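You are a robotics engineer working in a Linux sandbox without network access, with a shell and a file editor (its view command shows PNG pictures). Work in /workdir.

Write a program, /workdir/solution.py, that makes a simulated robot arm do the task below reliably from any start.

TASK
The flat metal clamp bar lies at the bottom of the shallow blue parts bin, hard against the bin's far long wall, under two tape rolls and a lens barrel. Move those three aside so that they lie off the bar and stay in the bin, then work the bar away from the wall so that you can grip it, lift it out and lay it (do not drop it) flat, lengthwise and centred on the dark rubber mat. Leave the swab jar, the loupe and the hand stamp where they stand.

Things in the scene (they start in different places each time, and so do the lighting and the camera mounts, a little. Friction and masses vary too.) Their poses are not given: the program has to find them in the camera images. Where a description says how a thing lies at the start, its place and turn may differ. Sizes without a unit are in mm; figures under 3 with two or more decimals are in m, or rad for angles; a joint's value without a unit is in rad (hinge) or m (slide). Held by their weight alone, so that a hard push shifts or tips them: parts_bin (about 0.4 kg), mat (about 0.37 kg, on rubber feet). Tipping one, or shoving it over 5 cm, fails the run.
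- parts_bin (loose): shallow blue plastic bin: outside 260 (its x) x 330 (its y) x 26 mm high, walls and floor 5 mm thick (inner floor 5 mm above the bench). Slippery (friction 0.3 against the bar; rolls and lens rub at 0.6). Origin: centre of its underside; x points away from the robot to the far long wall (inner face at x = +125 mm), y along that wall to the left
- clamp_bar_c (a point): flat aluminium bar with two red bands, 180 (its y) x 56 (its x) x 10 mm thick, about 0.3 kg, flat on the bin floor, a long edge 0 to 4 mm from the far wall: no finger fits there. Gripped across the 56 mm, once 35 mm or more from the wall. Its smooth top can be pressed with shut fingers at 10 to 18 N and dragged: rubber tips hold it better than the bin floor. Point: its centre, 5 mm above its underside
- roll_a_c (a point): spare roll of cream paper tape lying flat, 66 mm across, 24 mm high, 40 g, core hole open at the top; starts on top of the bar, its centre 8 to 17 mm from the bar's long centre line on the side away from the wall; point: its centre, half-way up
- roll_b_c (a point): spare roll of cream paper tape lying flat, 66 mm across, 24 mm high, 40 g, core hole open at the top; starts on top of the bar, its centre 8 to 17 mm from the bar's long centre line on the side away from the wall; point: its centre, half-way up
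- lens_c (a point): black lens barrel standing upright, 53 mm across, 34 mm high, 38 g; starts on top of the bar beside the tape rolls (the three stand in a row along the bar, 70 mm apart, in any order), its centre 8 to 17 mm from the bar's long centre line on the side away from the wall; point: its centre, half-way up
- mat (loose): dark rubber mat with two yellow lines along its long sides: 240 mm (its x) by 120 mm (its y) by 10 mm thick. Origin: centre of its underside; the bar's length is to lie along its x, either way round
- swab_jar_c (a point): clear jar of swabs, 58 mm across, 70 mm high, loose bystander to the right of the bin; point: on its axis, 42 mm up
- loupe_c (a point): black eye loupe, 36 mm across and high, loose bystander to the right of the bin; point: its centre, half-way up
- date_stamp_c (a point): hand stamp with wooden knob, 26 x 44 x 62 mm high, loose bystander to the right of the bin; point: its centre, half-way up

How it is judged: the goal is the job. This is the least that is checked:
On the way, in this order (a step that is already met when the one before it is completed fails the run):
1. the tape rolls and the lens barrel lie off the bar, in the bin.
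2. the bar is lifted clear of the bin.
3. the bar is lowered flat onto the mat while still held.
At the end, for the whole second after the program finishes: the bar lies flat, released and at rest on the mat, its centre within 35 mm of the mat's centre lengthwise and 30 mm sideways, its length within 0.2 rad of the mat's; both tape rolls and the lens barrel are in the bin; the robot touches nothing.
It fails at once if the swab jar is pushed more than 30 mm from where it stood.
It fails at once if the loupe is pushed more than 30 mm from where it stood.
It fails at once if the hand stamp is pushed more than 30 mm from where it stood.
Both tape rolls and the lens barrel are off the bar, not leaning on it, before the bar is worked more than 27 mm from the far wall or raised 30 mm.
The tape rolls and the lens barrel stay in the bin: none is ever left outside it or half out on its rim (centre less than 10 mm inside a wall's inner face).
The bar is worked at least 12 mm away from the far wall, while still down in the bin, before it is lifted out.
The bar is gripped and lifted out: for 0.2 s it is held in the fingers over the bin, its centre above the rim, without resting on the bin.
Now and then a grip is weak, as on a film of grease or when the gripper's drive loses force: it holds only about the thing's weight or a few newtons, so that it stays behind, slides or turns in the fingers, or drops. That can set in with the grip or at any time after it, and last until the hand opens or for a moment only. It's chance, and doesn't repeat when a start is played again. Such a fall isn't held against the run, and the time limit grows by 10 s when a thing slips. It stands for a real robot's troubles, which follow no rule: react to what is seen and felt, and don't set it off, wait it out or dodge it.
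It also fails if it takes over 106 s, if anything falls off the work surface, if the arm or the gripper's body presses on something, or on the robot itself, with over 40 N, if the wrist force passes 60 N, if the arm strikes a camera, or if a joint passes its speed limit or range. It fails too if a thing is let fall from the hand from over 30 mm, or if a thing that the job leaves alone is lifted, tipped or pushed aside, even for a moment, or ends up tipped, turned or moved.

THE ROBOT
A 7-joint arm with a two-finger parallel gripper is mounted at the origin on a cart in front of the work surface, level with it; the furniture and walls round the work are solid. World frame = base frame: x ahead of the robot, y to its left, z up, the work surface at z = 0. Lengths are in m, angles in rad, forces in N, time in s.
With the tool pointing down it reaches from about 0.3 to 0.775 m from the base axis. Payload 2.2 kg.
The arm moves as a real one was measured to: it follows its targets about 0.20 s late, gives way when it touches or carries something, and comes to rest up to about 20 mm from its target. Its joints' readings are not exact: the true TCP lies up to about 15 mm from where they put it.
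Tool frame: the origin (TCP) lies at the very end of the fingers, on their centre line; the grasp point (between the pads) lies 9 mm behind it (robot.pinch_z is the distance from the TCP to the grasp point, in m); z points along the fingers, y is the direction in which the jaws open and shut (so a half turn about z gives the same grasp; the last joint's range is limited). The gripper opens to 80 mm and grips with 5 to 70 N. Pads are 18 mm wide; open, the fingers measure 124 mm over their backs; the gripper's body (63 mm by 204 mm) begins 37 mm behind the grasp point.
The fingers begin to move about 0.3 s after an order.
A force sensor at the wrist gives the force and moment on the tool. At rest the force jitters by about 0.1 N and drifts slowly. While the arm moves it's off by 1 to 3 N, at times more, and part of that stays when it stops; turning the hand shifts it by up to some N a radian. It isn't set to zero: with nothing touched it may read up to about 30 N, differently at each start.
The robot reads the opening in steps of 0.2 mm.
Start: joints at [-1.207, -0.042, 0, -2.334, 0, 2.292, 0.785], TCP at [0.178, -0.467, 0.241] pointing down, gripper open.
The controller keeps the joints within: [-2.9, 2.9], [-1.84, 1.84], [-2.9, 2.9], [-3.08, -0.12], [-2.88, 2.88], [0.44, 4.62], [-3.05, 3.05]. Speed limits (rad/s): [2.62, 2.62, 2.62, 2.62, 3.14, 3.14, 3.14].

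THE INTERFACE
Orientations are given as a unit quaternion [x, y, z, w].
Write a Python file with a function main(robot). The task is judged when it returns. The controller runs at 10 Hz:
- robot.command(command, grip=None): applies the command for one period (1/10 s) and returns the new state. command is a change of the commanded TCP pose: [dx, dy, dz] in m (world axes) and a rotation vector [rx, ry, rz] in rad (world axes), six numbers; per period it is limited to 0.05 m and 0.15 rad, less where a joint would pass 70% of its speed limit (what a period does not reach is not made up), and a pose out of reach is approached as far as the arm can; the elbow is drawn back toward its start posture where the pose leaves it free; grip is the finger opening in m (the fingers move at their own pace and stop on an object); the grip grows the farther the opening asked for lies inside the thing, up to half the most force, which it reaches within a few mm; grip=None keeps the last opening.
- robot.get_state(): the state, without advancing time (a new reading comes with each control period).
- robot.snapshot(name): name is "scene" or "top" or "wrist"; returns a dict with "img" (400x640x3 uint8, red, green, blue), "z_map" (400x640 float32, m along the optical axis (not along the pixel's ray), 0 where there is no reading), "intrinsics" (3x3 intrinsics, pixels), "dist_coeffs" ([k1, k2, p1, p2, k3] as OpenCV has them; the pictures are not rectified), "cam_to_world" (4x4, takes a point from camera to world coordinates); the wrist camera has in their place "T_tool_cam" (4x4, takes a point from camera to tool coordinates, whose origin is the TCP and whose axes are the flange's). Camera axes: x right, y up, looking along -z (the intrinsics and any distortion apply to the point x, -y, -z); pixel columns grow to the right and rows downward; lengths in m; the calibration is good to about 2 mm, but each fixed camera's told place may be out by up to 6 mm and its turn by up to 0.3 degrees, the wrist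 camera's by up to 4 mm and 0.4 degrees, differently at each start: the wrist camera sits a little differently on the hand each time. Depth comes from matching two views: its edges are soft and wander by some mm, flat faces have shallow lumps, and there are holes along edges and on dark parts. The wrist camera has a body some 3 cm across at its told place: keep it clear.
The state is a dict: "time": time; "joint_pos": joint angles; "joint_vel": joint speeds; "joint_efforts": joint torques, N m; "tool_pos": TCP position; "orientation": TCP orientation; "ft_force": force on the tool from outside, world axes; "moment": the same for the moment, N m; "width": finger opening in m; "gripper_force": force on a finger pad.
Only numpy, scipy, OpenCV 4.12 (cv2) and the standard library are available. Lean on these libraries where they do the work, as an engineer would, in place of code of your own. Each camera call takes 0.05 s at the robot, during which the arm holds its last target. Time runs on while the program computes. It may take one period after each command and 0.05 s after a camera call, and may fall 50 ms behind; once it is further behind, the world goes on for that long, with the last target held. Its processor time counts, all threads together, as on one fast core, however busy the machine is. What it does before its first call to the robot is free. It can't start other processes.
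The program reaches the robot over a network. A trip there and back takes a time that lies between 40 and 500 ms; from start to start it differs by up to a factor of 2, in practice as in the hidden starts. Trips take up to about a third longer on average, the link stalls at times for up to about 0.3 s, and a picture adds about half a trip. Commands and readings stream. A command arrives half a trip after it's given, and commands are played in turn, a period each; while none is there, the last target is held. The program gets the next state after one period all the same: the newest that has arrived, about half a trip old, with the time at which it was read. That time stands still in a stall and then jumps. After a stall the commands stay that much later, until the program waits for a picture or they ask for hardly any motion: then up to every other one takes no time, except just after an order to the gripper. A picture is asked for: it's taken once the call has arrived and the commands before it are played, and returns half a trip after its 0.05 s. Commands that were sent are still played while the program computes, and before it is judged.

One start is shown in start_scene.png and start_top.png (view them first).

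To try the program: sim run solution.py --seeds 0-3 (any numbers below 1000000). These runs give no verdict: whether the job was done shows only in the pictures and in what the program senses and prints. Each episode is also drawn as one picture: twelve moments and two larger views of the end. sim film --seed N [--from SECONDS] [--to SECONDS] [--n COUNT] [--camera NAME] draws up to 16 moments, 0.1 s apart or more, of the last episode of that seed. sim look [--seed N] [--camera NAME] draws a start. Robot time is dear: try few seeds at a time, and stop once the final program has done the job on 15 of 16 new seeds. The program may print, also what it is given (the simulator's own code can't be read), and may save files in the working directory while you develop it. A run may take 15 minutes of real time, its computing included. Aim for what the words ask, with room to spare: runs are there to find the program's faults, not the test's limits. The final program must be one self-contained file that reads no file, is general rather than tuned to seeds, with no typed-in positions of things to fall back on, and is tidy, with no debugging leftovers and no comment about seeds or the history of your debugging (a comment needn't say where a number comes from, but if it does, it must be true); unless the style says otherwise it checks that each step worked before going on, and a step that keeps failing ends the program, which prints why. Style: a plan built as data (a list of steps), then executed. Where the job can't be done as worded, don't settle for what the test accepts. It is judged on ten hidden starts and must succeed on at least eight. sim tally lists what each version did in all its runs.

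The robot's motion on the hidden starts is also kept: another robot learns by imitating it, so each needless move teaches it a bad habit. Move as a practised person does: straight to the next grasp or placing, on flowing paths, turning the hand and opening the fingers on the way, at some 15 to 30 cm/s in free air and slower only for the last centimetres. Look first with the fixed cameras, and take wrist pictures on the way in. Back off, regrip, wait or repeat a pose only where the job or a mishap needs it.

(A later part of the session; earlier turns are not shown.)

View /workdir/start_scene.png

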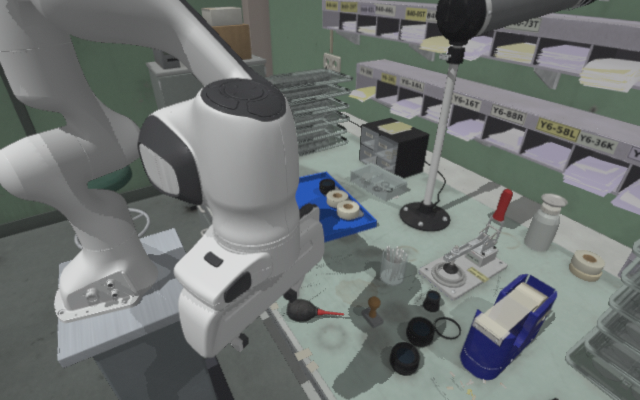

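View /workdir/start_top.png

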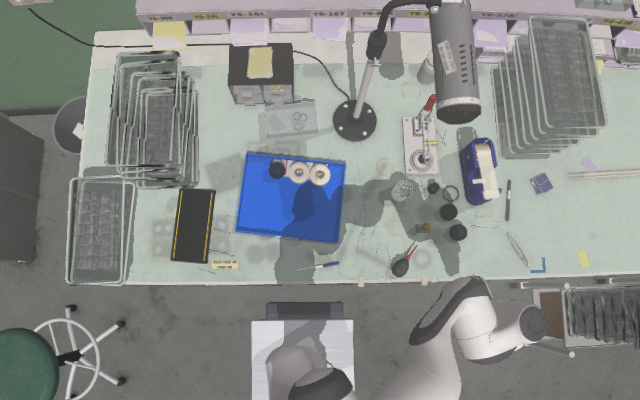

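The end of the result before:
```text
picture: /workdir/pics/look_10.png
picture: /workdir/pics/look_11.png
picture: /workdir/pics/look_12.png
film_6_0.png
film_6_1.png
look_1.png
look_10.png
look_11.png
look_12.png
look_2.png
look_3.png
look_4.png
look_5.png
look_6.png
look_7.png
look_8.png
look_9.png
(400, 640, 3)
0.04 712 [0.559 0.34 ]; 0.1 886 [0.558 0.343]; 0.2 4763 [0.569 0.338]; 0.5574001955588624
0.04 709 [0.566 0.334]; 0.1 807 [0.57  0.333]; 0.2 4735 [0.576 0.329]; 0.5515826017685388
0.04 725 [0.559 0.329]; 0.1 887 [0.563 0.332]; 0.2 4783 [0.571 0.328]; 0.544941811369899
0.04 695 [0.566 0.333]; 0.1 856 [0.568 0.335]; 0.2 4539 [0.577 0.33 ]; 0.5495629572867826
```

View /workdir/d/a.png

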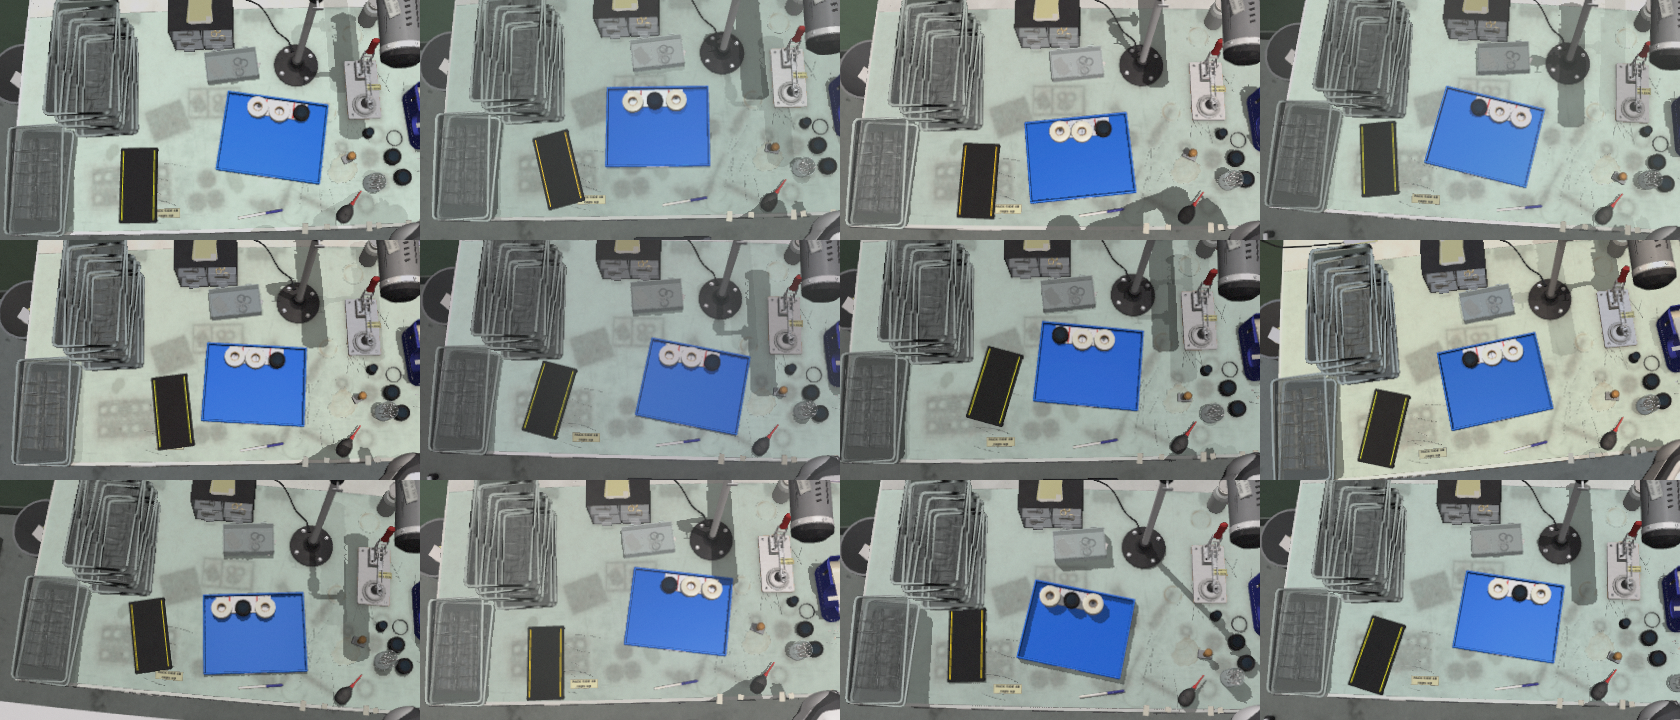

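```bash
cd /workdir; cat > fit.py <<'E'
import numpy as np, pickle, glob,sys
from scipy.spatial.transform import Rotation as Ro
from scipy.optimize import least_squares
np.set_printoptions(precision=2,suppress=True,linewidth=200)
DH=[(0,.333,0),(0,0,-np.pi/2),(0,.316,np.pi/2),(.0825,0,np.pi/2),(-.0825,.384,-np.pi/2),(0,0,np.pi/2),(.088,0,np.pi/2)]
def jac(q,p):
    T=np.eye(4);J=[]
    for (a,d,al),t in zip(DH,q):
        ca,sa,c,s=np.cos(al),np.sin(al),np.cos(t),np.sin(t)
        T=T@np.array([[c,-s,0,a],[s*ca,c*ca,-sa,-sa*d],[s*sa,c*sa,ca,ca*d],[0,0,0,1]])
        J.append(np.r_[np.cross(T[:3,2],p-T[:3,3]),T[:3,2]])
    return np.array(J).T,T
runs=[]
for f in sorted(glob.glob('d/e1_*')):
    top,L,S=pickle.load(open(f,'rb'));R=[]
    for i in range(1,236):
        p,q,s=L[i];J,T=jac(s['joint_pos'],s['tool_pos'])
        dx=np.r_[p-L[i-1][0],(Ro.from_quat(q)*Ro.from_quat(L[i-1][1]).inv()).as_rotvec()]
        e=np.r_[s['tool_pos']-p,(Ro.from_quat(s['orientation'])*Ro.from_quat(q).inv()).as_rotvec()]
        rest=i>8 and np.linalg.norm(p-L[i-8][0])<1e-9
        slow=i>222
        if slow:e[2]-=.0015*3.2
        R.append((J,np.linalg.pinv(J)@dx,e,rest or slow))
    runs.append(R);print(np.linalg.inv(T)@np.r_[s['tool_pos'],1])
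W=np.array([1,1,1,.1,.1,.1])*1e3
def res(x,show=False):
    out=[]
    for R in runs:
        d=np.zeros(7)
        for i,(J,dq,e,u) in enumerate(R):
            d=np.clip(d-dq,-abs(x[:7]),abs(x[:7]))
            if u:
                r=(e-J@d-x[7:])*W;out.append(r)
                if show and (i%10==8 or i>230):print(i,e*W,r)
    return np.concatenate(out+[x[:7]*20])
r=least_squares(res,np.r_[np.ones(7)*.006,np.zeros(6)],x_scale=.001,diff_step=None);print(r.x*1e3,np.sqrt(np.mean(r.fun**2)));res(r.x,True)
E
python fit.py
```

```text
[-0.    0.    0.22  1.  ]
[-0.    0.    0.22  1.  ]
[  4.88   2.32   0.12   2.31  -0.84  -0.     8.52  -3.47  -1.11  -0.22 -12.24  20.03  -4.22] 1.7717662068860152
38 [-4.04 -3.71 -3.17 -1.2  -0.27  0.9 ] [-0.07  0.24 -3.26  0.05 -2.3   1.01]
58 [-4.54 -3.14 -1.86 -1.56  2.08 -0.41] [-2.89  0.62 -3.81 -0.4   0.52 -0.28]
78 [-5.32 -2.87  0.26 -1.49  2.02 -0.83] [-2.66  0.88 -0.88 -0.33  0.25 -0.71]
88 [-7.43 -2.97  0.72 -1.46  1.89 -0.84] [-3.56  0.83  0.45 -0.29 -0.13 -0.68]
98 [-7.25 -2.96  0.97 -1.4   1.54 -0.84] [-3.38  0.82  0.69 -0.23 -0.48 -0.64]
108 [-4.28 -2.75  0.94 -1.4   1.55 -0.84] [-1.56  1.04  1.65 -0.24 -0.47 -0.66]
118 [-1.3  -2.52  0.88 -1.4   1.56 -0.83] [ 1.41  1.31  1.59 -0.24 -0.46 -0.69]
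128 [-1.5  -2.75  0.89 -1.36  1.57 -0.52] [ 1.49  1.14  1.63 -0.19 -0.49 -0.38]
138 [-1.73 -2.86  0.87 -1.32  1.57 -0.2 ] [ 1.56  1.05  1.65 -0.15 -0.52 -0.07]
148 [-1.37 -1.94  0.86 -1.61  1.56 -0.75] [ 1.67 -3.04  1.57 -0.38 -0.44 -0.47]
158 [-1.38 -1.95 -2.15 -1.59  1.57 -0.76] [ 1.65 -2.99 -1.45 -0.33 -0.43 -0.47]
168 [-1.39 -1.97 -5.16 -1.57  1.57 -0.76] [ 1.65 -3.04 -4.45 -0.3  -0.42 -0.47]
178 [-1.4  -1.9   0.83 -1.55  1.57 -0.77] [ 1.22 -3.03 -0.57 -0.34 -0.11 -0.49]
228 [-5.05  0.48  2.79 -1.18  1.98 -0.55] [-0.92  0.4   2.54  0.02 -0.02  0.05]
231 [-6.07  0.43  2.96 -1.15  1.97 -0.55] [-1.96  0.52  2.71  0.05 -0.03  0.03]
232 [-6.42  0.42  3.04 -1.15  1.97 -0.55] [-2.31  0.57  2.78  0.06 -0.03  0.04]
233 [-6.67  0.43  3.12 -1.13  1.97 -0.55] [-2.57  0.63  2.86  0.07 -0.03  0.03]
234 [-6.81  0.43  3.19 -1.13  1.98 -0.55] [-2.71  0.69  2.92  0.08 -0.02  0.03]
38 [-4.11 -3.42 -3.42 -1.26 -0.07  0.69] [-0.06  0.55 -3.63 -0.05 -2.09  0.77]
58 [-4.77 -2.75 -2.2  -1.46  2.29 -0.91] [-2.94  1.31 -4.31 -0.3   0.73 -0.78]
78 [-5.56 -2.56 -0.07 -1.33  2.27 -0.88] [-2.91  1.44 -1.43 -0.18  0.53 -0.77]
88 [-7.78 -2.58  0.43 -1.31  2.13 -0.88] [-3.84  1.42  0.09 -0.16  0.12 -0.75]
98 [-7.52 -2.6   0.59 -1.29  1.74 -0.89] [-3.58  1.42  0.25 -0.13 -0.28 -0.73]
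108 [-4.51 -2.49  0.56 -1.28  1.75 -0.88] [-1.61  1.47  1.33 -0.13 -0.26 -0.74]
118 [-1.56 -2.41  0.52 -1.29  1.76 -0.87] [ 1.35  1.53  1.29 -0.14 -0.25 -0.76]
128 [-1.63 -2.59  0.49 -1.25  1.77 -0.56] [ 1.36  1.55  1.28 -0.09 -0.26 -0.42]
138 [-1.67 -2.69  0.52 -1.21  1.76 -0.23] [ 1.4   1.46  1.32 -0.05 -0.28 -0.09]
148 [-1.54 -1.92  0.53 -1.56  1.76 -0.8 ] [ 1.46 -2.98  1.3  -0.34 -0.24 -0.56]
158 [-1.58 -1.9  -2.52 -1.55  1.77 -0.81] [ 1.41 -2.91 -1.75 -0.31 -0.23 -0.57]
168 [-1.57 -1.9  -5.53 -1.54  1.77 -0.82] [ 1.42 -2.89 -4.75 -0.28 -0.23 -0.57]
178 [-1.57 -1.85  0.5  -1.53  1.77 -0.81] [ 0.96 -2.91 -1.03 -0.31  0.08 -0.57]
228 [-3.83 -3.52  6.02 -0.8   2.23  1.68] [0.05 0.09 5.72 0.37 0.22 1.81]
231 [-4.76 -3.51  6.2  -0.76  2.25  1.67] [-0.88  0.09  5.9   0.41  0.24  1.79]
232 [-5.13 -3.5   5.9  -0.75  2.26  1.67] [-1.26  0.1   5.59  0.42  0.25  1.79]
233 [-5.53 -3.42  5.66 -0.73  2.27  1.67] [-1.65  0.17  5.35  0.44  0.26  1.79]
234 [-5.78 -3.48  5.76 -0.72  2.25  1.65] [-1.91  0.11  5.45  0.45  0.24  1.78]
```

```bash
cd /workdir; cat > solution.py <<'E'
"""Clear the clamp bar in the parts bin, drag it off the wall and lay it on the mat.

The top camera gives the layout, from which the plan (a list of steps) is built.
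A wrist picture on the way in to each grasp gives the exact place and levels the hand.
Positions are in the robot's frame, with z measured from the bench as last seen.
"""
from collections import Counter, deque
from dataclasses import dataclass
from typing import Callable

import cv2
import numpy as np
from scipy.signal import fftconvolve
from scipy.spatial.transform import Rotation

# The things (m)
BIN_SIZE, BIN_INNER = (0.260, 0.330), (0.125, 0.160)
FLOOR, RIM = 0.005, 0.026
MAT_SIZE, MAT_TOP = (0.120, 0.240), 0.010
BAR_LENGTH, BAR_WIDTH, BAR_THICK = 0.180, 0.056, 0.010
BAND_OFFSET = 0.040                 # from the bar's centre to each red band
RADIUS = {"roll": 0.033, "lens": 0.0265}
HEIGHT = {"roll": 0.024, "lens": 0.034}

# The hand (m)
OPEN, SQUEEZE, SHUT = 0.080, 0.025, 0.0
FINGER_BACK = 0.054                 # from the TCP to the back of an open finger's tip
PAD_SIDE, PAD_LEDGE = 0.0087, -0.0183   # tool x of a pad's side, tool z of its upper edge
MAX_TWIST = 2.15                    # how far the hand's yaw may lie below the arm's azimuth

# The motion
PERIOD = 0.1
SPEED, ACCEL, TURN_RATE, NEAR_SPEED = 0.27, 0.7, 1.25, 0.045
NOT_YET_DONE = np.array([1, 1, 0.85, 0.45, 0.1])    # share of the latest commands still to show
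STIFFNESS = 900.0                   # N/m, pressing down
HOVER, CARRY = 0.080, 0.060
DRAG_FORCE, LAY_FORCE, BUMP_FORCE = 14.0, 6.0, 7.0
DRAG_GAP, GRIP_GAP = 0.048, 0.035
PARK_X, PARK_PITCH = -0.058, 0.082  # the row of parking places, in the bin's frame
MAX_FAILURES = 4
UP = np.array([0.0, 0.0, 1.0])


class Failed(Exception):
    """A step did not work; `resume` names where to go on, if not the step's usual place."""

    def __init__(self, why, resume=None):
        super().__init__(why)
        self.resume = resume


def at_height(p, z):
    return np.array([p[0], p[1], z])


def hand_down(yaw):
    return Rotation.from_euler("z", yaw) * Rotation.from_euler("x", np.pi)


def yaw_of(direction):
    return np.arctan2(direction[1], direction[0])


@dataclass
class Frame:
    """An origin and a turn."""
    pos: np.ndarray
    rot: Rotation

    def local(self, points):
        return (points - self.pos) @ self.rot.as_matrix()

    def world(self, points):
        return np.asarray(points) @ self.rot.as_matrix().T + self.pos

    def axis(self, k):
        return self.rot.as_matrix()[:, k]


@dataclass
class Item:
    kind: str
    top: np.ndarray                 # centre of its upper face
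    park: np.ndarray = None         # where it is to go, in the bin's frame


# ---------------------------------------------------------------- seeing

class View:
    """A picture as a grid of points in the camera's frame, with colour classes."""

    def __init__(self, shot, stride):
        depth = cv2.medianBlur(shot["z_map"], 3)[::stride, ::stride]
        rows, cols = np.indices(depth.shape, np.float32) * stride
        pixels = np.dstack([cols, rows]).reshape(-1, 1, 2)
        flat = cv2.undistortPoints(pixels, shot["intrinsics"], shot["dist_coeffs"])
        self.rays = np.dstack([flat.reshape(*depth.shape, 2) * [1, -1], -np.ones(depth.shape)])
        self.points = self.rays * depth[..., None]
        jump = cv2.morphologyEx(depth, cv2.MORPH_GRADIENT, np.ones((3, 3)))
        self.valid = (depth > 0) & (jump < 0.05 * depth)
        rgb = np.ascontiguousarray(shot["img"][::stride, ::stride])
        hue, sat, val = cv2.split(cv2.cvtColor(rgb, cv2.COLOR_RGB2HSV))
        self.blue = (hue > 98) & (hue < 122) & (sat > 105) & (val > 45)
        self.red = ((hue < 7) | (hue > 172)) & (sat > 110) & (val > 35)
        self.yellow = (hue > 18) & (hue < 36) & (sat > 120) & (val > 60)
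        self.dark = (val < 72) & ~self.red
        self.pale = ~(self.blue | self.dark | self.yellow)

    def transform(self, matrix, shift):
        self.points = self.points @ matrix.T + shift


def fit_plane(points, tolerances):
    """Normal and a point of the plane through most of the points."""
    near = points
    for tolerance in tolerances:
        if len(near) < 30:
            raise Failed("too few points for a plane")
        centre = near.mean(0)
        normal = np.linalg.eigh(np.cov(near.T))[1][:, 0]
        near = points[np.abs((points - centre) @ normal) < tolerance]
    return normal * np.sign(normal[2]), centre


def fit_ground(points):
    """The most common level among the points, as a plane."""
    counts, edges = np.histogram(points[:, 2], np.arange(-0.03, 0.035, 0.005))
    level = edges[counts.argmax()] + 0.0025
    near = points[np.abs(points[:, 2] - level) < 0.009]
    return fit_plane(near[::5], (0.004, 0.003, 0.002, 0.002, 0.002))


def tilt_between(a, b):
    return Rotation.align_vectors([b], [a])[0]


def rectangle(xy):
    """Centre, (short, long) sides and yaw of the long side of the points' bounding box."""
    centre, size, angle = cv2.minAreaRect(xy.astype(np.float32))
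    yaw = np.radians(angle) + (np.pi / 2 if size[1] > size[0] else 0)
    return np.array(centre), np.sort(size), (yaw + np.pi / 2) % np.pi - np.pi / 2


def blobs(mask, min_area):
    count, labels, stats, _ = cv2.connectedComponentsWithStats(mask.astype(np.uint8))
    return [labels == k for k in range(1, count) if stats[k, cv2.CC_STAT_AREA] >= min_area]


def opened(mask, size):
    return cv2.morphologyEx(mask.astype(np.uint8), cv2.MORPH_OPEN, np.ones((size, size))) > 0


def match_disc(points, radius, guess, reach, avoid=()):
    """Centre of the disc within `reach` of the guess that the points fill best."""
    cell = 0.001
    half = int((reach + radius) / cell) + 6
    index = np.round((points[:, :2] - guess[:2]) / cell).astype(int) + half
    index = index[((index >= 0) & (index <= 2 * half)).all(1)]
    filled = np.zeros((2 * half + 1,) * 2, np.float32)
    filled[tuple(index.T)] = 1
    k = int(radius / cell) + 4
    r = np.hypot(*np.mgrid[-k:k + 1, -k:k + 1]) * cell
    score = fftconvolve(filled, np.where(r <= radius, 1.0, -1.0 * (r <= radius + 0.004)), "same")
    centres = np.dstack(np.mgrid[-half:half + 1, -half:half + 1]) * cell + guess[:2]
    score[np.linalg.norm(centres - guess[:2], axis=2) > reach] = 0
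    for other in avoid:
        score[np.linalg.norm(centres - other[:2], axis=2) < 0.036] = 0
    if score.max() < 60:
        raise Failed("it is not to be seen")
    return centres[score >= 0.99 * score.max()].mean(0)


def item_points(view, kind, above):
    colour = view.pale if kind == "roll" else view.dark
    return view.points[view.valid & colour & (view.points[..., 2] > above)]


def find_item(view, kind, guess, avoid):
    """Centre of the upper face of the roll or lens near the guess."""
    radius = RADIUS[kind]
    points = item_points(view, kind, FLOOR + HEIGHT[kind] - 0.006)
    centre = match_disc(points, radius, guess, 0.06, avoid)
    r = np.linalg.norm(points[:, :2] - centre, axis=1)
    normal, origin = fit_plane(points[(r > 0.6 * radius) & (r < radius)], (0.004, 0.003, 0.002))
    face = points[np.abs((points - origin) @ normal) < 0.004]
    centre = match_disc(face, radius, centre, 0.006)
    return at_height(centre, origin[2] - (centre - origin[:2]) @ normal[:2] / normal[2])


def find_bar(view, guess):
    """The bar's frame: origin at the centre of its upper face, x along it, z out of it."""
    near = np.linalg.norm(view.points[..., :2] - guess[:2], axis=2) < 0.18
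    bands = blobs(view.red & view.valid & near, 15)
    if not bands:
        raise Failed("the bar is not to be seen")
    band = max(bands, key=np.sum)
    metal = view.valid & view.pale
    around = cv2.dilate(band.astype(np.uint8), np.ones((21, 21))) > 0
    level = np.median(view.points[band][:, 2])
    around &= metal & (np.abs(view.points[..., 2] - level) < 0.007)
    normal, origin = fit_plane(view.points[around], (0.003, 0.002, 0.0015))
    for _ in range(3):
        in_plane = opened(metal & (np.abs((view.points - origin) @ normal) < 0.0025), 3)
        face = max(blobs(in_plane, 100), key=lambda blob: (blob & band).sum(), default=None)
        if face is None:
            raise Failed("the bar's face is not to be seen")
        normal, origin = fit_plane(view.points[face][::3], (0.002, 0.0015))
    plane = Frame(origin, tilt_between(UP, normal))
    middle, size, yaw = rectangle(plane.local(view.points[face])[:, :2])
    if abs(size[0] - BAR_WIDTH) > 0.012:
        raise Failed(f"what was taken for the bar is {size[0] * 1000:.0f} mm wide")
    bar = Frame(plane.world([*middle, 0]), plane.rot * Rotation.from_euler("z", yaw))
    stripe = np.median(bar.local(view.points[band])[:, 0])
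    expected = np.clip(bar.local(guess)[0], -(BAR_LENGTH - size[1]) / 2, (BAR_LENGTH - size[1]) / 2)
    bar.pos = bar.world([stripe + BAND_OFFSET * np.sign(expected - stripe), 0, 0])
    return bar


def room_beside(view, bar, along):
    """Free width on the bar's -y and +y side, where the fingers would come down."""
    points = bar.local(view.points[view.valid])
    points = points[(np.abs(points[:, 0] - along) < 0.016) & (points[:, 2] > 0.003 - BAR_THICK)]
    points = points[(points[:, 2] > 0.004) | (np.abs(points[:, 1]) > BAR_WIDTH / 2 + 0.006)]
    gaps = []
    for side in (-1, 1):
        distances = np.sort(side * points[side * points[:, 1] > 0, 1])
        gaps.append(distances[20] - BAR_WIDTH / 2 if len(distances) > 20 else np.inf)
    return np.array(gaps)


def survey(shot):
    """The bin, the mat and the three items, from the top camera."""
    view = View(shot, 1)
    turn, eye = shot["cam_to_world"][:3, :3], shot["cam_to_world"][:3, 3]
    view.transform(turn, eye)

    def find_box(name, masks, size, height):
        boxes = []
        for mask in masks:
            rays = view.rays[mask] @ turn.T
            xy = (eye + rays * (height - eye[2]) / rays[:, 2:])[:, :2]
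            centre, sides, yaw = rectangle(xy)
            boxes.append((np.abs(sides - size).max(), centre, yaw))
        misfit, centre, yaw = min(boxes, key=lambda box: box[0], default=(np.inf, None, None))
        if misfit > 0.03:
            raise Failed(f"the {name} is not to be seen")
        return at_height(centre, 0), yaw

    centre, yaw = find_box("bin", blobs(opened(view.blue, 2), 2000), BIN_SIZE, RIM)
    bin_ = Frame(centre, Rotation.from_euler("z", yaw % np.pi - np.pi / 2))
    low = np.abs(view.points[..., 2]) < 0.035
    rubber = cv2.morphologyEx(((view.dark | view.yellow) & low).astype(np.uint8),
                              cv2.MORPH_CLOSE, np.ones((3, 3)))
    lined = [blob for blob in blobs(opened(rubber, 9), 1200) if (blob & view.yellow).sum() > 15]
    centre, yaw = find_box("mat", lined, MAT_SIZE, MAT_TOP)
    mat = Frame(centre, Rotation.from_euler("z", yaw))

    inside = (np.abs(bin_.local(view.points)[..., :2]) < BIN_INNER).all(2)
    view.valid &= inside
    floor = np.median(view.points[view.valid & view.blue][:, 2])
    items = []
    for kind in ("lens", "roll", "roll"):
        points = item_points(view, kind, floor + 0.022)
        xy = match_disc(points, RADIUS[kind], bin_.pos, 0.18, [item.top for item in items])
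        items.append(Item(kind, at_height(xy, FLOOR + BAR_THICK + HEIGHT[kind])))
    items.sort(key=lambda item: bin_.local(item.top)[1])
    return bin_, mat, items


def camera_shift(points):
    """The wrist camera's mounting error, from the open fingers' pads seen in the tool's frame."""
    x, y, z = points.T
    pads = (z > -0.026) & (z < 0) & (np.abs(x) < 0.016)
    outer = np.abs(y) > 0.043
    side = np.median(x[pads & outer & (z > -0.014) & (np.abs(y) < 0.049)])
    ledge = np.median(z[pads & (x < side - 0.003) & (z < -0.014) & (np.abs(y) < 0.045)])
    upper = pads & (np.abs(z - ledge) < 0.004)
    middle = (np.percentile(y[upper & (y > 0)], 3) + np.percentile(y[upper & (y < 0)], 97)) / 2
    return np.array([PAD_SIDE - side, -middle, PAD_LEDGE - ledge])


# ---------------------------------------------------------------- moving

def rounded_path(corners, blends):
    """Points 1 mm apart along the polyline, its corners rounded over the given lengths."""
    pieces = [corners[:1]]
    t = np.linspace(0, 1, 60)[:, None]
    for k, blend in enumerate(blends, 1):
        corner = corners[k]
        ends = []
        for other, share in ((pieces[-1][-1], 1), (corners[k + 1], 1 if k == len(blends) else 0.6)):
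            length = max(np.linalg.norm(other - corner), 1e-9)
            ends.append(corner + (other - corner) * min(blend / length, share))
        pieces.append((1 - t) ** 2 * ends[0] + 2 * t * (1 - t) * corner + t ** 2 * ends[1])
    points = np.vstack(pieces + [corners[-1:]])
    along = np.r_[0, np.cumsum(np.linalg.norm(np.diff(points, axis=0), axis=1) + 1e-9)]
    s = np.linspace(0, along[-1], max(int(along[-1] / 0.001), 8))
    return s, np.column_stack([np.interp(s, along, c) for c in points.T])


def timing(s, limit):
    """Path distance after each period, from rest to rest within the speed limits."""
    squared = np.r_[0, limit[1:-1] ** 2, 0]
    gain = 2 * ACCEL * s
    rising = np.minimum.accumulate(squared - gain) + gain
    falling = np.minimum.accumulate((squared + gain)[::-1])[::-1] - gain
    speed = np.sqrt(np.maximum(np.minimum(rising, falling), 0))
    t = np.r_[0, np.cumsum(2 * np.diff(s) / (speed[1:] + speed[:-1]))]
    return np.interp(np.linspace(0, t[-1], int(np.ceil(t[-1] / PERIOD)) + 1)[1:], t, s)


class Arm:
    """Follows paths, trimming its commands by the readings, and looks with the wrist camera."""

    def __init__(self, robot):
        self.robot = robot
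        self.state = robot.get_state()
        self.ref_pos = self.state["tool_pos"].copy()
        self.ref_rot = Rotation.from_quat(self.state["orientation"])
        self.sent = deque([np.zeros(6)] * 12, maxlen=12)
        self.backlog = 0.0          # periods by which a stall has delayed the commands
        self.fresh = True
        self.slack = 0.0            # the joints' friction: -1 after going down, +1 after going up
        self.level = Rotation.identity()
        self.bench = np.zeros(3)
        self.camera_shift = None
        self.tare()

    @property
    def pose(self):
        return Frame(self.state["tool_pos"] - self.bench,
                     self.level * Rotation.from_quat(self.state["orientation"]))

    @property
    def target(self):
        return self.ref_pos - self.bench

    @property
    def width(self):
        return self.state["width"]

    @property
    def push(self):
        """Upward force on the hand since the last tare."""
        return self.state["ft_force"][2] - self.force_zero

    def tare(self):
        self.force_zero = self.state["ft_force"][2]

    def under_way(self):
        """Motion that has been commanded and does not yet show in the readings."""
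        shares = np.r_[np.ones(int(round(self.backlog))), NOT_YET_DONE]
        return shares @ np.array(self.sent)[:len(shares)]

    def step(self, pos=None, rot=None, grip=None, trim=(1, 1, 1)):
        """One period towards the given pose, with feedback along the `trim` axes."""
        pos = self.ref_pos if pos is None else pos + self.bench
        rot = self.ref_rot if rot is None else self.level.inv() * rot
        delta = np.r_[pos - self.ref_pos, (rot * self.ref_rot.inv()).as_rotvec()]
        rise = delta[2]
        if self.fresh:
            coming = self.under_way()
            turned = self.ref_rot * Rotation.from_quat(self.state["orientation"]).inv()
            error = np.r_[self.ref_pos - self.state["tool_pos"], turned.as_rotvec()] - coming
            # Along a fast motion the error mostly reflects the uncertain delay: leave it out.
            for part, fast in ((slice(0, 3), 0.025), (slice(3, 6), 0.05)):
                ahead = coming[part]
                error[part] -= ahead * (ahead @ error[part]) / (ahead @ ahead + fast ** 2)
            dead = np.repeat([0.0005, 0.004], 3)
            error -= np.clip(error, -dead, dead)
            most = np.repeat([0.002, 0.004], 3)
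            delta += np.clip(error * np.repeat([0.4, 0.2], 3), -most, most) * np.r_[trim, 1, 1, 1]
        self.sent.appendleft(delta.copy())

        # Take up the joints' friction when the hand changes between going up and going down.
        slack = np.clip(self.slack + rise / 0.006, -1, 1) if trim[2] else self.slack
        outward = at_height(pos, 0) / np.hypot(*pos[:2])
        delta[:3] += (slack - self.slack) * (0.002 * UP - 0.004 * outward)
        self.slack = slack

        before = self.state["time"]
        self.state = self.robot.command(delta, grip)
        self.ref_pos, self.ref_rot = pos, rot
        self.fresh = self.state["time"] - before > 0.02
        if not self.fresh:
            self.backlog = min(self.backlog + 1, 4)
        elif np.linalg.norm(delta[:3]) < 0.0003:
            self.backlog = max(self.backlog - 0.5, 0)

    def move(self, goal, rot=None, via=(), turn=(0.0, 0.9), gentle=0.0,
             grip=None, grip_after=0.0, watch=None):
        """Flow to the goal past the (point, blend) pairs in `via`.

        The hand turns over the `turn` shares of the way, and the last `gentle` metres are slow.
        `watch` is called each period and may raise Failed.
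        """
        corners = np.array([self.target, *(point for point, _ in via), goal])
        s, points = rounded_path(corners, [blend for _, blend in via])
        start = self.level * self.ref_rot
        swing = np.zeros(3) if rot is None else (rot * start.inv()).as_rotvec()
        u = np.clip((s / s[-1] - turn[0]) / (turn[1] - turn[0]), 0, 1)
        share = (u + u * u * (3 - 2 * u)) / 2
        bend = np.gradient(np.gradient(points, s, axis=0), s, axis=0)
        limit = np.minimum.reduce([
            np.where(s > s[-1] - gentle, NEAR_SPEED, SPEED),
            np.sqrt(1.5 * ACCEL / (np.linalg.norm(bend, axis=1) + 1e-6)),
            TURN_RATE / (np.linalg.norm(swing) * np.gradient(share, s) + 1e-6)])
        for here in timing(s, limit):
            order = None
            if here >= grip_after:
                order, grip = grip, None
            self.step(np.array([np.interp(here, s, c) for c in points.T]),
                      Rotation.from_rotvec(swing * np.interp(here, s, share)) * start, order)
            if watch:
                watch()

    def wait(self, done, periods, watch=None, **step):
        for _ in range(periods):
            if done():
                return True
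            self.step(**step)
            if watch:
                watch()
        return done()

    def arrive(self, sideways, upright, watch=None):
        """Wait until the hand is about to come to rest this near its target."""
        def near():
            error = self.state["tool_pos"] - self.ref_pos
            rest = error + self.under_way()[:3]
            return (np.hypot(*rest[:2]) < sideways and abs(rest[2]) < upright
                    and np.linalg.norm(error) < sideways + 0.003)
        return self.wait(near, 12, watch)

    def force_step(self, force):
        """The change of height that brings the pressing force towards the given one."""
        if not self.fresh:
            return 0.0
        missing = (force - self.push) / STIFFNESS + self.under_way()[2]
        return -np.clip(0.45 * missing, -0.002, 0.003)

    def press(self, force, lowest, watch=None):
        """Go down until the hand is held up by about this force."""
        for _ in range(40):
            if self.push > 0.8 * force:
                return
            if self.pose.pos[2] < lowest:
                break
            self.step(self.target + UP * self.force_step(force + 2), trim=(1, 1, 0))
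            if watch:
                watch()
        raise Failed("no contact where it was expected")

    def close(self, size):
        """Close the fingers on a thing of about this size."""
        self.step(grip=SQUEEZE)
        self.wait(lambda: self.state["gripper_force"] > 15 and self.width < size + 0.005
                  or self.width < SQUEEZE + 0.004, 11, trim=(0, 0, 0))
        if not SQUEEZE + 0.004 < self.width < size + 0.005:
            raise Failed(f"the fingers closed to {self.width * 1000:.0f} mm")

    def release(self):
        clear = min(self.width + 0.004, OPEN - 0.003)
        self.step(grip=OPEN, trim=(0, 0, 0))
        if not self.wait(lambda: self.width > clear, 20, trim=(0, 0, 0)):
            raise Failed("the fingers do not open")

    def look(self):
        """A wrist picture as world points; the ground in it gives the hand's tilt and height."""
        self.wait(lambda: np.linalg.norm(self.under_way()[:3]) < 0.004, 4)
        for _ in range(3):
            shot = self.robot.snapshot("wrist")
            self.state = self.robot.get_state()
            if np.abs(self.state["joint_vel"][:4]).max() < 0.05:
                break
        self.sent.extend([np.zeros(6)] * len(self.sent))
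        self.backlog = 0.0
        self.tare()

        view = View(shot, 2)
        view.transform(shot["T_tool_cam"][:3, :3], shot["T_tool_cam"][:3, 3])
        if self.camera_shift is None:
            self.camera_shift = camera_shift(view.points[view.valid])
        view.points += self.camera_shift
        x, y, z = np.moveaxis(view.points, 2, 0)
        fingers = (z < 0.008) & (np.abs(x) < 0.02) & (np.abs(y) > self.width / 2 - 0.002)
        view.valid &= ~fingers
        below = view.valid & (z > 0.015)

        pose = self.pose
        view.transform(pose.rot.as_matrix(), pose.pos)
        below &= np.abs(view.points[..., 2]) < 0.025
        ground, height = max((below & view.blue, FLOOR), (below & view.pale, 0.0),
                             key=lambda surface: surface[0].sum() * (3 if surface[1] else 1))
        normal, origin = fit_ground(view.points[ground])
        if normal[2] < np.cos(0.09):
            raise Failed("no level ground in the picture")
        tilt = tilt_between(normal, UP)
        tcp = at_height(pose.pos, height + (pose.pos - origin) @ normal)
        view.transform(tilt.as_matrix(), tcp - tilt.apply(pose.pos))
        self.level = tilt * self.level
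        self.bench = self.bench + pose.pos - tcp
        return view


# ---------------------------------------------------------------- the job

class Job:
    """What is known of the scene, and the actions that the plan's steps call."""

    def __init__(self, robot):
        self.bin, self.mat, self.items = survey(robot.snapshot("top"))
        self.arm = Arm(robot)
        self.aligned = False        # whether the layout has been moved into the arm's own frame
        self.lost = False           # whether a thing has slipped and needs a wider look
        self.view = None
        row = np.mean([self.bin.local(item.top)[1] for item in self.items])
        self.bar = Frame(
            self.bin.world([BIN_INNER[0] - BAR_WIDTH / 2 - 0.002, row, FLOOR + BAR_THICK]),
            self.bin.rot * Rotation.from_euler("z", np.pi / 2))
        self.grip_along = 0.0
        spare = BIN_INNER[1] - RADIUS["roll"] - 0.012 - PARK_PITCH
        for k, item in enumerate(self.items, -1):
            item.park = np.array([PARK_X, np.clip(row, -spare, spare) + k * PARK_PITCH, FLOOR])

    def across_bin(self, p):
        """The hand pointing down at p, its jaws across the bin."""
        return hand_down(max(yaw_of(-self.bin.axis(1)), yaw_of(p) - MAX_TWIST))

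    def across_bar(self):
        """The hand square to the bar's face, its jaws across the bar."""
        along, normal = self.bar.axis(0), self.bar.axis(2)
        lowest = yaw_of(self.bar.pos) - MAX_TWIST
        down = hand_down((yaw_of(along) - lowest) % np.pi + lowest)
        return down if normal[2] > np.cos(0.03) else tilt_between(UP, normal) * down

    def hover(self, over, rot, grip):
        """Rise out of where the hand is, arc to above the point and look."""
        arm = self.arm
        goal = at_height(over, max(HOVER, over[2] + 0.04) + (0.06 if self.lost else 0))
        start = arm.target
        distance = np.linalg.norm((goal - start)[:2])
        if not self.aligned:
            goal[2] += 0.03
            arm.move(goal, rot, [(at_height(goal, start[2] - 0.05), 0.25)], grip=grip)
        elif distance > 0.03 and start[2] < goal[2] - 0.01:
            arm.move(goal, rot, [(at_height(start, goal[2] + 0.005), 0.035)], turn=(0.2, 1),
                     grip=grip, grip_after=0.04 if grip == SHUT else 0)
        else:
            arm.move(goal, rot, turn=(0.3, 1), grip=grip, grip_after=0.012 if arm.width < 0.01 else 0)
        if arm.width < grip - 0.01:
            arm.wait(lambda: arm.width > grip - 0.03, 10)
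        self.view = arm.look()
        self.lost = False

    def come_down(self, goal, rot, clear, watch=None):
        """Line up above the goal, then go straight down from the height `clear`."""
        arm = self.arm
        normal = -rot.apply(UP)
        height = max((arm.target - goal) @ normal, 0.002)
        straight = min(clear - goal[2], 0.7 * height)
        blend = (height - straight) / 2
        arm.move(goal, rot, [(goal + normal * (straight + blend), blend)], turn=(0, 0.6),
                 gentle=0.012, watch=watch)

    def watch_bump(self):
        if self.arm.push > BUMP_FORCE:
            raise Failed("a finger came down on something")

    def watch_hold(self, lose):
        """A check that the thing now in the fingers stays there; `lose` notes where it fell."""
        arm, held = self.arm, self.arm.width

        def watch():
            if arm.width < held - 0.008:
                lose(arm.pose)
                self.lost = True
                raise Failed("it slipped from the fingers")
        return watch

    # The rolls and the lens

    def look_at_item(self, item):
        self.hover(item.top, self.across_bin(item.top), OPEN)
        others = [o.top for o in self.items if o is not item and o.kind == item.kind]
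        try:
            top = find_item(self.view, item.kind, item.top, others)
        except Failed:
            self.lost = True
            raise
        if not self.aligned:
            shift = at_height(top - item.top, 0)
            for frame in (self.bin, self.mat, self.bar):
                frame.pos = frame.pos + shift
            for other in self.items:
                other.top = other.top + shift
            self.aligned = True
        item.top = top

    def grip_item(self, item):
        goal = item.top - UP * 0.014
        if abs(self.bin.local(goal)[0]) + FINGER_BACK + 0.008 > BIN_INNER[0]:
            goal[2] = max(goal[2], RIM + 0.004)
        self.come_down(goal, self.across_bin(goal), item.top[2] + 0.012, self.watch_bump)
        if not self.arm.arrive(0.004, 0.002, self.watch_bump):
            raise Failed("the hand did not get to the grasp")
        self.arm.close(2 * RADIUS[item.kind])

    def park_item(self, item):
        arm = self.arm
        start = arm.target
        below_top = item.top[2] - arm.pose.pos[2]
        place = self.bin.world(item.park) + UP * HEIGHT[item.kind]
        goal = place - UP * (below_top + 0.001)
        away = at_height(goal - start, 0)
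        high = max(start[2], goal[2]) + 0.018

        def lose(pose):
            item.top = at_height(pose.pos, item.top[2])
        watch = self.watch_hold(lose)
        arm.move(goal, self.across_bin(goal), [(at_height(start + 0.04 * away, high), 0.012),
                                               (at_height(goal, high - 0.004), 0.02)],
                 turn=(0.2, 0.8), gentle=0.008, watch=watch)
        arm.tare()
        arm.wait(lambda: arm.pose.pos[2] < goal[2] + 0.003 or arm.push > 4, 10, watch)
        item.top = at_height(arm.pose.pos, place[2])
        arm.release()

    # The bar

    def look_at_bar(self, grip):
        self.hover(self.bar.pos, self.across_bar(), grip)
        try:
            self.bar = find_bar(self.view, self.bar.pos)
        except Failed:
            self.lost = True
            raise

    def check_bar_clear(self):
        """No roll or lens may be left on the bar or in the way of the drag."""
        for kind in RADIUS:
            points = item_points(self.view, kind, RIM - 0.002)
            local = self.bar.local(points)
            in_way = points[(np.abs(local[:, 0]) < BAR_LENGTH / 2 + 0.005)
                            & (np.abs(local[:, 1]) < BAR_WIDTH / 2 + DRAG_GAP)
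                            & (np.abs(self.bin.local(points)[:, :2]) < np.subtract(BIN_INNER, 0.005)).all(1)]
            if len(in_way) > 400:
                seen = np.median(in_way, axis=0)
                k = min((k for k, item in enumerate(self.items) if item.kind == kind),
                        key=lambda k: abs(self.bin.local(seen)[1] - self.items[k].park[1]))
                self.items[k].top = seen
                raise Failed(f"a {kind} is still at the bar", resume=f"look at item {k + 1}")

    def drag_bar(self):
        arm, bar = self.arm, self.bar
        gaps = room_beside(self.view, bar, 0.0)
        away = bar.axis(1) * (1 if gaps[0] < gaps[1] else -1)
        travel = at_height(away, 0) * np.clip(DRAG_GAP - gaps.min(), 0.015, DRAG_GAP)
        if not arm.wait(lambda: arm.width < 0.03, 15, grip=SHUT):
            raise Failed("the fingers do not shut")
        self.come_down(bar.pos + UP * 0.002, self.across_bar(), bar.pos[2] + 0.03)
        arm.press(DRAG_FORCE, bar.pos[2] - 0.006)
        start, touched = arm.target, arm.pose.pos
        periods = 11
        for k in range(1, periods + 10):
            share = (1 - np.cos(np.pi * min(k / periods, 1))) / 2
            height = arm.target[2] + arm.force_step(DRAG_FORCE)
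            arm.step(at_height(start + share * travel, height), trim=(1, 1, 0))
            moved = at_height(arm.pose.pos - touched, 0)
            if k >= periods and moved @ travel > 0.85 * travel @ travel:
                break
        bar.pos = bar.pos + travel

    def choose_grip(self):
        """The place nearest the bar's middle with room for both fingers."""
        self.look_at_bar(OPEN)
        in_bin = (np.abs(self.bin.local(self.bar.pos)[:2]) < BIN_INNER).all()
        flat_in_bin = in_bin and self.bar.pos[2] < FLOOR + BAR_THICK + 0.003
        needed = GRIP_GAP if flat_in_bin else FINGER_BACK - BAR_WIDTH / 2 + 0.003
        for along in (0.0,) if flat_in_bin else (0.0, 0.015, -0.015, 0.03, -0.03, 0.045, -0.045):
            if room_beside(self.view, self.bar, along).min() >= needed:
                self.grip_along = along
                return
        raise Failed("no room for a finger beside the bar", resume="drag the bar")

    def grip_bar(self):
        arm = self.arm
        goal = self.bar.world([self.grip_along, 0, 0.001 - BAR_THICK])

        def watch():
            if arm.pose.pos[2] > goal[2] + 0.004:
                self.watch_bump()
        self.come_down(goal, self.across_bar(), max(RIM, self.bar.pos[2]) + 0.01, watch)
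        arm.arrive(0.006, 0.0015, watch)
        if arm.pose.pos[2] > goal[2] + 0.008:
            raise Failed("the hand did not get to the grasp")
        arm.close(BAR_WIDTH)

    def hold_bar(self):
        """Note how the bar lies in the hand, and return the check that it stays there."""
        grasp = self.arm.pose
        pos, rot = grasp.local(self.bar.pos), grasp.rot.inv() * self.bar.rot

        def lose(pose):
            yaw = yaw_of((pose.rot * rot).apply([1, 0, 0]))
            self.bar = Frame(at_height(pose.world(pos), RIM), Rotation.from_euler("z", yaw))
        return pos, self.watch_hold(lose)

    def carry_bar(self):
        arm, mat = self.arm, self.mat
        in_hand, watch = self.hold_bar()
        rot = hand_down(yaw_of(mat.axis(0)))
        start = arm.target
        high = max(CARRY, start[2] + 0.03)
        goal = at_height(mat.pos - rot.apply(in_hand), CARRY - 0.005)
        sideways = mat.local(start)[1]
        via = [(at_height(start, high + 0.005), 0.03)]
        if abs(sideways) > 0.1:     # come in from the mat's side, clear of what stands behind it
            via.append((at_height(goal + 0.45 * sideways * mat.axis(1), high + 0.003), 0.2))
        lift = (high - start[2]) / (high - start[2] + np.linalg.norm((goal - start)[:2]))
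        arm.move(goal, rot, via, turn=(min(0.8 * lift, 0.6), 0.85), watch=watch)
        arm.wait(lambda: np.linalg.norm(arm.under_way()[:3]) < 0.004, 4, watch)
        self.view = arm.look()
        watch()
        self.bar.pos = arm.pose.world(in_hand)
        self.bar = find_bar(self.view, self.bar.pos)

    def lay_bar(self):
        arm, mat, bar = self.arm, self.mat, self.bar
        in_hand, watch = self.hold_bar()
        flat = tilt_between(bar.axis(2), UP)
        skew = (yaw_of(mat.axis(0)) - yaw_of(flat.apply(bar.axis(0))) + np.pi / 2) % np.pi - np.pi / 2
        rot = Rotation.from_euler("z", skew) * flat * arm.pose.rot
        resting = at_height(mat.pos, MAT_TOP + BAR_THICK)
        goal = resting - rot.apply(in_hand)
        self.come_down(goal + UP * 0.001, rot, goal[2] + 0.012, watch)
        arm.press(LAY_FORCE, goal[2] - 0.008, watch)
        arm.step(trim=(0, 0, 0))
        watch()
        height = arm.pose.pos[2] - goal[2]
        arm.release()
        self.bar = Frame(resting, mat.rot)
        if height > 0.006:
            raise Failed("the bar touched down before it was flat")

    def check_laid(self):
        self.look_at_bar(OPEN)
        x, y, z = self.mat.local(self.bar.pos)
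        aligned = abs(self.bar.axis(0) @ self.mat.axis(0)) > np.cos(0.1)
        flat = self.bar.axis(2)[2] > np.cos(0.05) and abs(z - MAT_TOP - BAR_THICK) < 0.004
        if not (abs(x) < 0.018 and abs(y) < 0.015 and aligned and flat):
            raise Failed("the bar does not lie flat and centred on the mat")


@dataclass
class Step:
    name: str
    action: Callable
    args: tuple = ()
    on_failure: str = None          # the step to go back to; by default this one again


def build_plan(job):
    plan = []
    for k, item in enumerate(job.items, 1):
        look = f"look at item {k}"
        plan += [Step(look, job.look_at_item, (item,)),
                 Step(f"grip item {k}", job.grip_item, (item,), look),
                 Step(f"park item {k}", job.park_item, (item,), look)]
    return plan + [
        Step("look at the bar", job.look_at_bar, (SHUT,)),
        Step("check that the bar is clear", job.check_bar_clear),
        Step("drag the bar", job.drag_bar, on_failure="look at the bar"),
        Step("choose the grip", job.choose_grip),
        Step("grip the bar", job.grip_bar, on_failure="choose the grip"),
        Step("carry the bar", job.carry_bar, on_failure="choose the grip"),
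        Step("lay the bar", job.lay_bar, on_failure="choose the grip"),
        Step("check the bar on the mat", job.check_laid, on_failure="choose the grip"),
    ]


def execute(plan, arm):
    names = [step.name for step in plan]
    failures = Counter()
    k = 0
    while k < len(plan):
        step = plan[k]
        try:
            step.action(*step.args)
            k += 1
        except Failed as failure:
            print(f"{arm.state['time']:.1f} s, {step.name}: {failure}")
            failures[step.name] += 1
            if failures[step.name] >= MAX_FAILURES:
                print(f"Giving up: '{step.name}' failed {MAX_FAILURES} times.")
                return
            k = names.index(failure.resume or step.on_failure or step.name)
    print(f"The bar lies on the mat after {arm.state['time']:.1f} s.")


def main(robot):
    for _ in range(MAX_FAILURES):
        try:
            job = Job(robot)
        except Failed as failure:
            print(f"Survey: {failure}")
        else:
            execute(build_plan(job), job.arm)
            return
    print("Giving up: the scene could not be made out.")
E
cat > off.py <<'E'
import numpy as np,pickle,glob,time
from solution import *
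import solution as S
np.set_printoptions(precision=1,suppress=True,linewidth=200)
for f in sorted(glob.glob('d/cap_*')):
    D=pickle.load(open(f,'rb'));t=time.process_time();b,m,it=survey(D['top']);t=time.process_time()-t
    print('%.2f'%t,b.pos*1e3,np.degrees(yaw_of(b.axis(0))),m.pos*1e3,np.degrees(yaw_of(m.axis(0))),[(i.kind,b.local(i.top)[:2]*1e3) for i in it])
class Fake:
    def snapshot(s,n):return s.w
    def get_state(s):return s.s
for f in sorted(glob.glob('d/e1_*')):
    top,L,Sn=pickle.load(open(f,'rb'));b,m,it=survey(top);print([i.top*1e3 for i in it])
    r=Fake();r.s=L[0][2];a=Arm(r)
    for w,s0,s,n in Sn[1:4]:
        r.w,r.s=w,s;t=time.process_time();v=a.look();t1=time.process_time()-t
        o=[]
        for i in it:
            try:o.append(find_item(v,i.kind,i.top,[j.top for j in it if j is not i and j.kind==i.kind])*1e3)
            except Failed as e:o.append(e)
        print('%.2f %.2f'%(t1,time.process_time()-t),a.camera_shift*1e3,a.bench*1e3,np.degrees(a.level.as_rotvec()),o)
        print('  bands',[np.median(b.local(v.points[k]),0)*1e3 for k in blobs(v.red&v.valid,15)])
E
OMP_NUM_THREADS=1 python off.py
```

```text
0.56 [484.8  25.    0. ] 7.78076934814452 [394.2 350.4   0. ] -7.413467407226559 [('lens', array([ 90.1, -65.7])), ('roll', array([92. ,  1.1])), ('roll', array([93.2, 73. ]))]
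0.29 [537.1  24.2   0. ] -11.33170318603517 [411.  324.5   0. ] 3.878831863403319 [('roll', array([ 86.5, -32.1])), ('lens', array([88.8, 35.1])), ('roll', array([ 92.8, 106.8]))]
0.37 [494.9 -96.3   0. ] 2.01593303680421 [500.2 226.6   0. ] 12.873805046081538 [('roll', array([ 88.8, -70.9])), ('roll', array([85.3, -6. ])), ('lens', array([84.1, 66.9]))]
0.34 [555.8 -17.5   0. ] -9.42396545410156 [440.4 335.    0. ] -6.349937438964832 [('roll', array([ 85.2, -50.1])), ('roll', array([87. , 23.2])), ('lens', array([91.5, 90.2]))]
[array([583. , -27.9,  49. ]), array([575.8,  38.5,  39. ]), array([567.3, 110. ,  39. ])]
0.07 0.14 [2.2 2.6 0.7] [0.  0.  7.8] [0.6 1.9 0. ] [array([595.3, -37.2,  45.1]), array([585.4,  28.3,  38.8]), array([575.9,  99. ,  38.8])]
  bands [array([126. , -53.5,  15.1]), array([128.5,  36.3,  15.3])]
0.10 0.19 [2.2 2.6 0.7] [0.  0.  7.7] [ 0.5  1.9 -0. ] [array([596.2, -35.4,  45. ]), array([586. ,  28.9,  38.9]), array([576.2,  98.6,  38.8])]
  bands [array([128.6, -52.8,  15.2]), array([128.7,  36.5,  15.2])]
0.04 0.12 [2.2 2.6 0.7] [0.  0.  7.7] [ 0.4  1.9 -0. ] [array([595.9, -34.5,  45.1]), array([586.3,  29. ,  38.8]), array([581.5,  68.6,  38.8])]
  bands [array([129.2, -52.3,  15.1]), array([125.5,  36.8,  15. ])]
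[array([615.6, -24.3,  39. ]), array([631.1,  41.2,  49. ]), array([649.1, 110.7,  39. ])]
0.05 0.12 [ 2.8 -1.5  1. ] [0.  0.  8.1] [0.9 2.1 0. ] [array([620.6, -27.6,  38.9]), array([635.7,  36.1,  45.4]), array([649.1, 106.4,  38.7])]
  bands [array([126.2, -10.1,  15.1]), array([122.6,  79.5,  15.2])]
0.04 0.11 [ 2.8 -1.5  1. ] [0.  0.  8.1] [ 0.8  2.1 -0. ] [array([621.4, -27.3,  38.9]), array([636.3,  36.7,  45. ]), array([647.2,  91.7,   8.3])]
  bands [array([126.9,  -9.4,  15.3]), array([122. ,  80.1,  15.2])]
0.04 0.11 [ 2.8 -1.5  1. ] [0.  0.  8.2] [ 0.8  2.1 -0. ] [array([621.6, -27.3,  38.9]), array([635.8,  34.7,  44.7]), Failed('it is not to be seen')]
  bands [array([128.4,  -9.1,  15.4])]
```

```bash
cd /workdir; python - <<'E'
s=open('solution.py').read()
s=s.replace("BAND_OFFSET = 0.040 ","BAND_OFFSET = 0.045 ")
s=s.replace("""    normal, origin = fit_plane(points[(r > 0.6 * radius) & (r < radius)], (0.004, 0.003, 0.002))
    face = points[np.abs((points - origin) @ normal) < 0.004]
""","""    ring = points[(r > 0.6 * radius) & (r < radius)]
    normal, origin = fit_plane(ring, (0.004, 0.003, 0.002))
    origin = origin + normal * np.percentile((ring - origin) @ normal, 85)    # the lens is dished
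    face = points[np.abs((points - origin) @ normal + 0.002) < 0.005]
""")
open('solution.py','w').write(s)
E
cat > dbg.py <<'E'

import pickle as _pk, time as _tm
_main=main; _LOG=[]; _SN=[]; _J=[]
FAULT=None
class _R:
    def __init__(s,r): s.r=r; s.step=''; s.n=0; s.done=False
    def get_state(s): return s.r.get_state()
    def snapshot(s,n):
        w=s.r.snapshot(n); _SN.append((s.step,n,w,s.r.get_state())); return w
    def command(s,c,g=None):
        s.n+=1
        if FAULT: g=FAULT(s,g)
        st=s.r.command(c,g); a=_J[0].arm
        _LOG.append((s.step,np.array(c),g,st,a.target.copy(),a.bench.copy(),a.force_zero)); return st
_bp=build_plan
def build_plan(job):
    _J.append(job); plan=_bp(job)
    def wrap(st):
        f=st.action
        def g(*a):
            _RR.step=st.name; _RR.n=0
            try: f(*a)
            finally:
                A=job.arm; r=lambda v:np.round(np.asarray(v)*1e3,1).tolist()
                x=''
                if 'look at item' in st.name: x=f'{a[0].kind} {r(job.bin.local(a[0].top))} bench {r(A.bench[2])}'
                elif 'bar' in st.name or 'choose' in st.name:
                    fr=job.mat if any(k in st.name for k in('lay','carry','mat')) else job.bin
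                    x=f'bar {r(fr.local(job.bar.pos))} rot {np.degrees((fr.rot.inv()*job.bar.rot).as_rotvec()).round(1).tolist()} bench {r(A.bench[2])}'
                    if 'choose' in st.name or 'look' in st.name: x+=f' room {r(room_beside(job.view,job.bar,0))}'
                print(f"  {A.state['time']:5.1f} {st.name}: err {r(A.pose.pos-A.target)} z {r(A.pose.pos[2])} w {r(A.width)} F {A.push:.1f} {x}")
        st.action=g
    for st in plan: wrap(st)
    return plan
def main(robot):
    global _RR
    _RR=_R(robot)
    try: _main(_RR)
    finally:
        n='/workdir/d/run_%d.pkl'%(_tm.time()*1000%1e9); print(n); _pk.dump((_LOG,_SN),open(n,'wb'))
E
cat > lg.py <<'E'
import numpy as np,pickle,sys,cv2
np.set_printoptions(precision=1,suppress=True,linewidth=200)
L,S=pickle.load(open(sys.argv[1],'rb'));a,b=map(float,sys.argv[2:4])
for n,c,g,s,t,be,f0 in L:
    if a<=s['time']<=b:print('%.2f %-16s'%(s['time'],n[:16]),'ref',t*1e3,'pos',(s['tool_pos']-be)*1e3,'F %.1f w %.1f gf %.1f'%(s['ft_force'][2]-f0,s['width']*1e3,s['gripper_force']),g if g is not None else '')
ims=[cv2.putText(w['img'][...,::-1].copy(),'%s %.1f'%(n,s['time']),(5,20),0,.7,(0,255,255),2) for n,c,w,s in S]
while len(ims)%3:ims.append(ims[0]*0)
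cv2.imwrite('d/a.png',np.vstack([np.hstack(ims[i:i+3]) for i in range(0,len(ims),3)]))
E
cat solution.py dbg.py > dev.py; sim run dev.py --seeds 0
```

```text
seed 0: ran (43.34 s, 0.18 s of it while the program computed)
  peaks (forces smoothed over 0.04 s; joint_speed as a share of its limit): {'wrist_N': 16.56, 'joint_speed': 0.36}
  printed:
        4.1 look at item 1: err [5.8, -5.9, -3.3] z 98.6 w 79.9 F 0.0 roll [86.5, -32.1, 39.2] bench 8.1
        5.9 grip item 1: err [0.7, 0.8, -0.5] z 29.5 w 63.8 F 1.9 
        8.8 park item 1: err [-3.0, 0.4, 0.7] z 19.1 w 72.2 F 0.3 
       11.2 look at item 2: err [0.8, -0.7, -4.7] z 83.3 w 79.9 F 0.0 lens [89.8, 36.1, 48.4] bench 9.1
       13.1 grip item 2: err [4.5, 1.2, -1.8] z 32.6 w 50.8 F 0.1 
       15.9 park item 2: err [-3.0, -1.0, 0.7] z 22.9 w 59.9 F 0.1 
       18.2 look at item 3: err [1.5, -0.5, -5.5] z 74.3 w 79.9 F 0.0 roll [89.4, 108.7, 39.1] bench 9.3
       20.2 grip item 3: err [4.1, 0.7, -3.5] z 26.5 w 64.5 F -0.1 
       23.1 park item 3: err [-4.3, -2.0, 0.8] z 16.1 w 72.2 F -0.0 
       25.6 look at the bar: err [2.2, -1.3, -1.9] z 78.7 w 0.5 F 0.0 bar [99.2, 38.5, 14.9] rot [0.1, 0.1, 90.8] bench 8.7 room [1.7, inf]
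       25.6 check that the bar is clear: err [2.2, -1.3, -1.9] z 78.7 w 0.5 F 0.0 bar [99.2, 38.5, 14.9] rot [0.1, 0.1, 90.8] bench 8.7
       30.0 drag the bar: err [17.9, -1.8, 19.1] z 13.5 w 0.5 F 12.8 bar [52.8, 37.9, 14.9] rot [0.1, 0.1, 90.8] bench 8.7
       32.2 choose the grip: err [-13.5, -0.6, -7.3] z 71.7 w 79.9 F 0.0 bar [50.6, 37.5, 15.0] rot [0.1, 0.0, 91.7] bench 9.7 room [50.4, 55.7]
       34.2 grip the bar: err [4.6, 1.0, -1.3] z 4.6 w 55.7 F -1.1 bar [50.6, 37.5, 15.0] rot [0.1, 0.0, 91.7] bench 9.7
       38.0 carry the bar: err [4.1, 2.0, -3.8] z 51.8 w 55.7 F 0.0 bar [4.3, 6.6, 60.5] rot [-1.4, -1.8, 0.1] bench 9.1
       40.5 lay the bar: err [2.1, 2.0, 7.2] z 8.9 w 69.7 F 4.4 bar [0.0, 0.0, 20.0] rot [0.0, 0.0, 0.0] bench 9.1
       41.9 check the bar on the mat: err [-1.5, -1.1, 3.8] z 83.6 w 79.9 F 0.0 bar [-2.0, -0.4, 18.4] rot [-0.0, -0.0, 0.3] bench 9.4
    The bar lies on the mat after 41.9 s.
    /workdir/d/run_219307229.pkl
seed 0 drawn, picture: /workdir/pics/film_7_0.png
1 run
```

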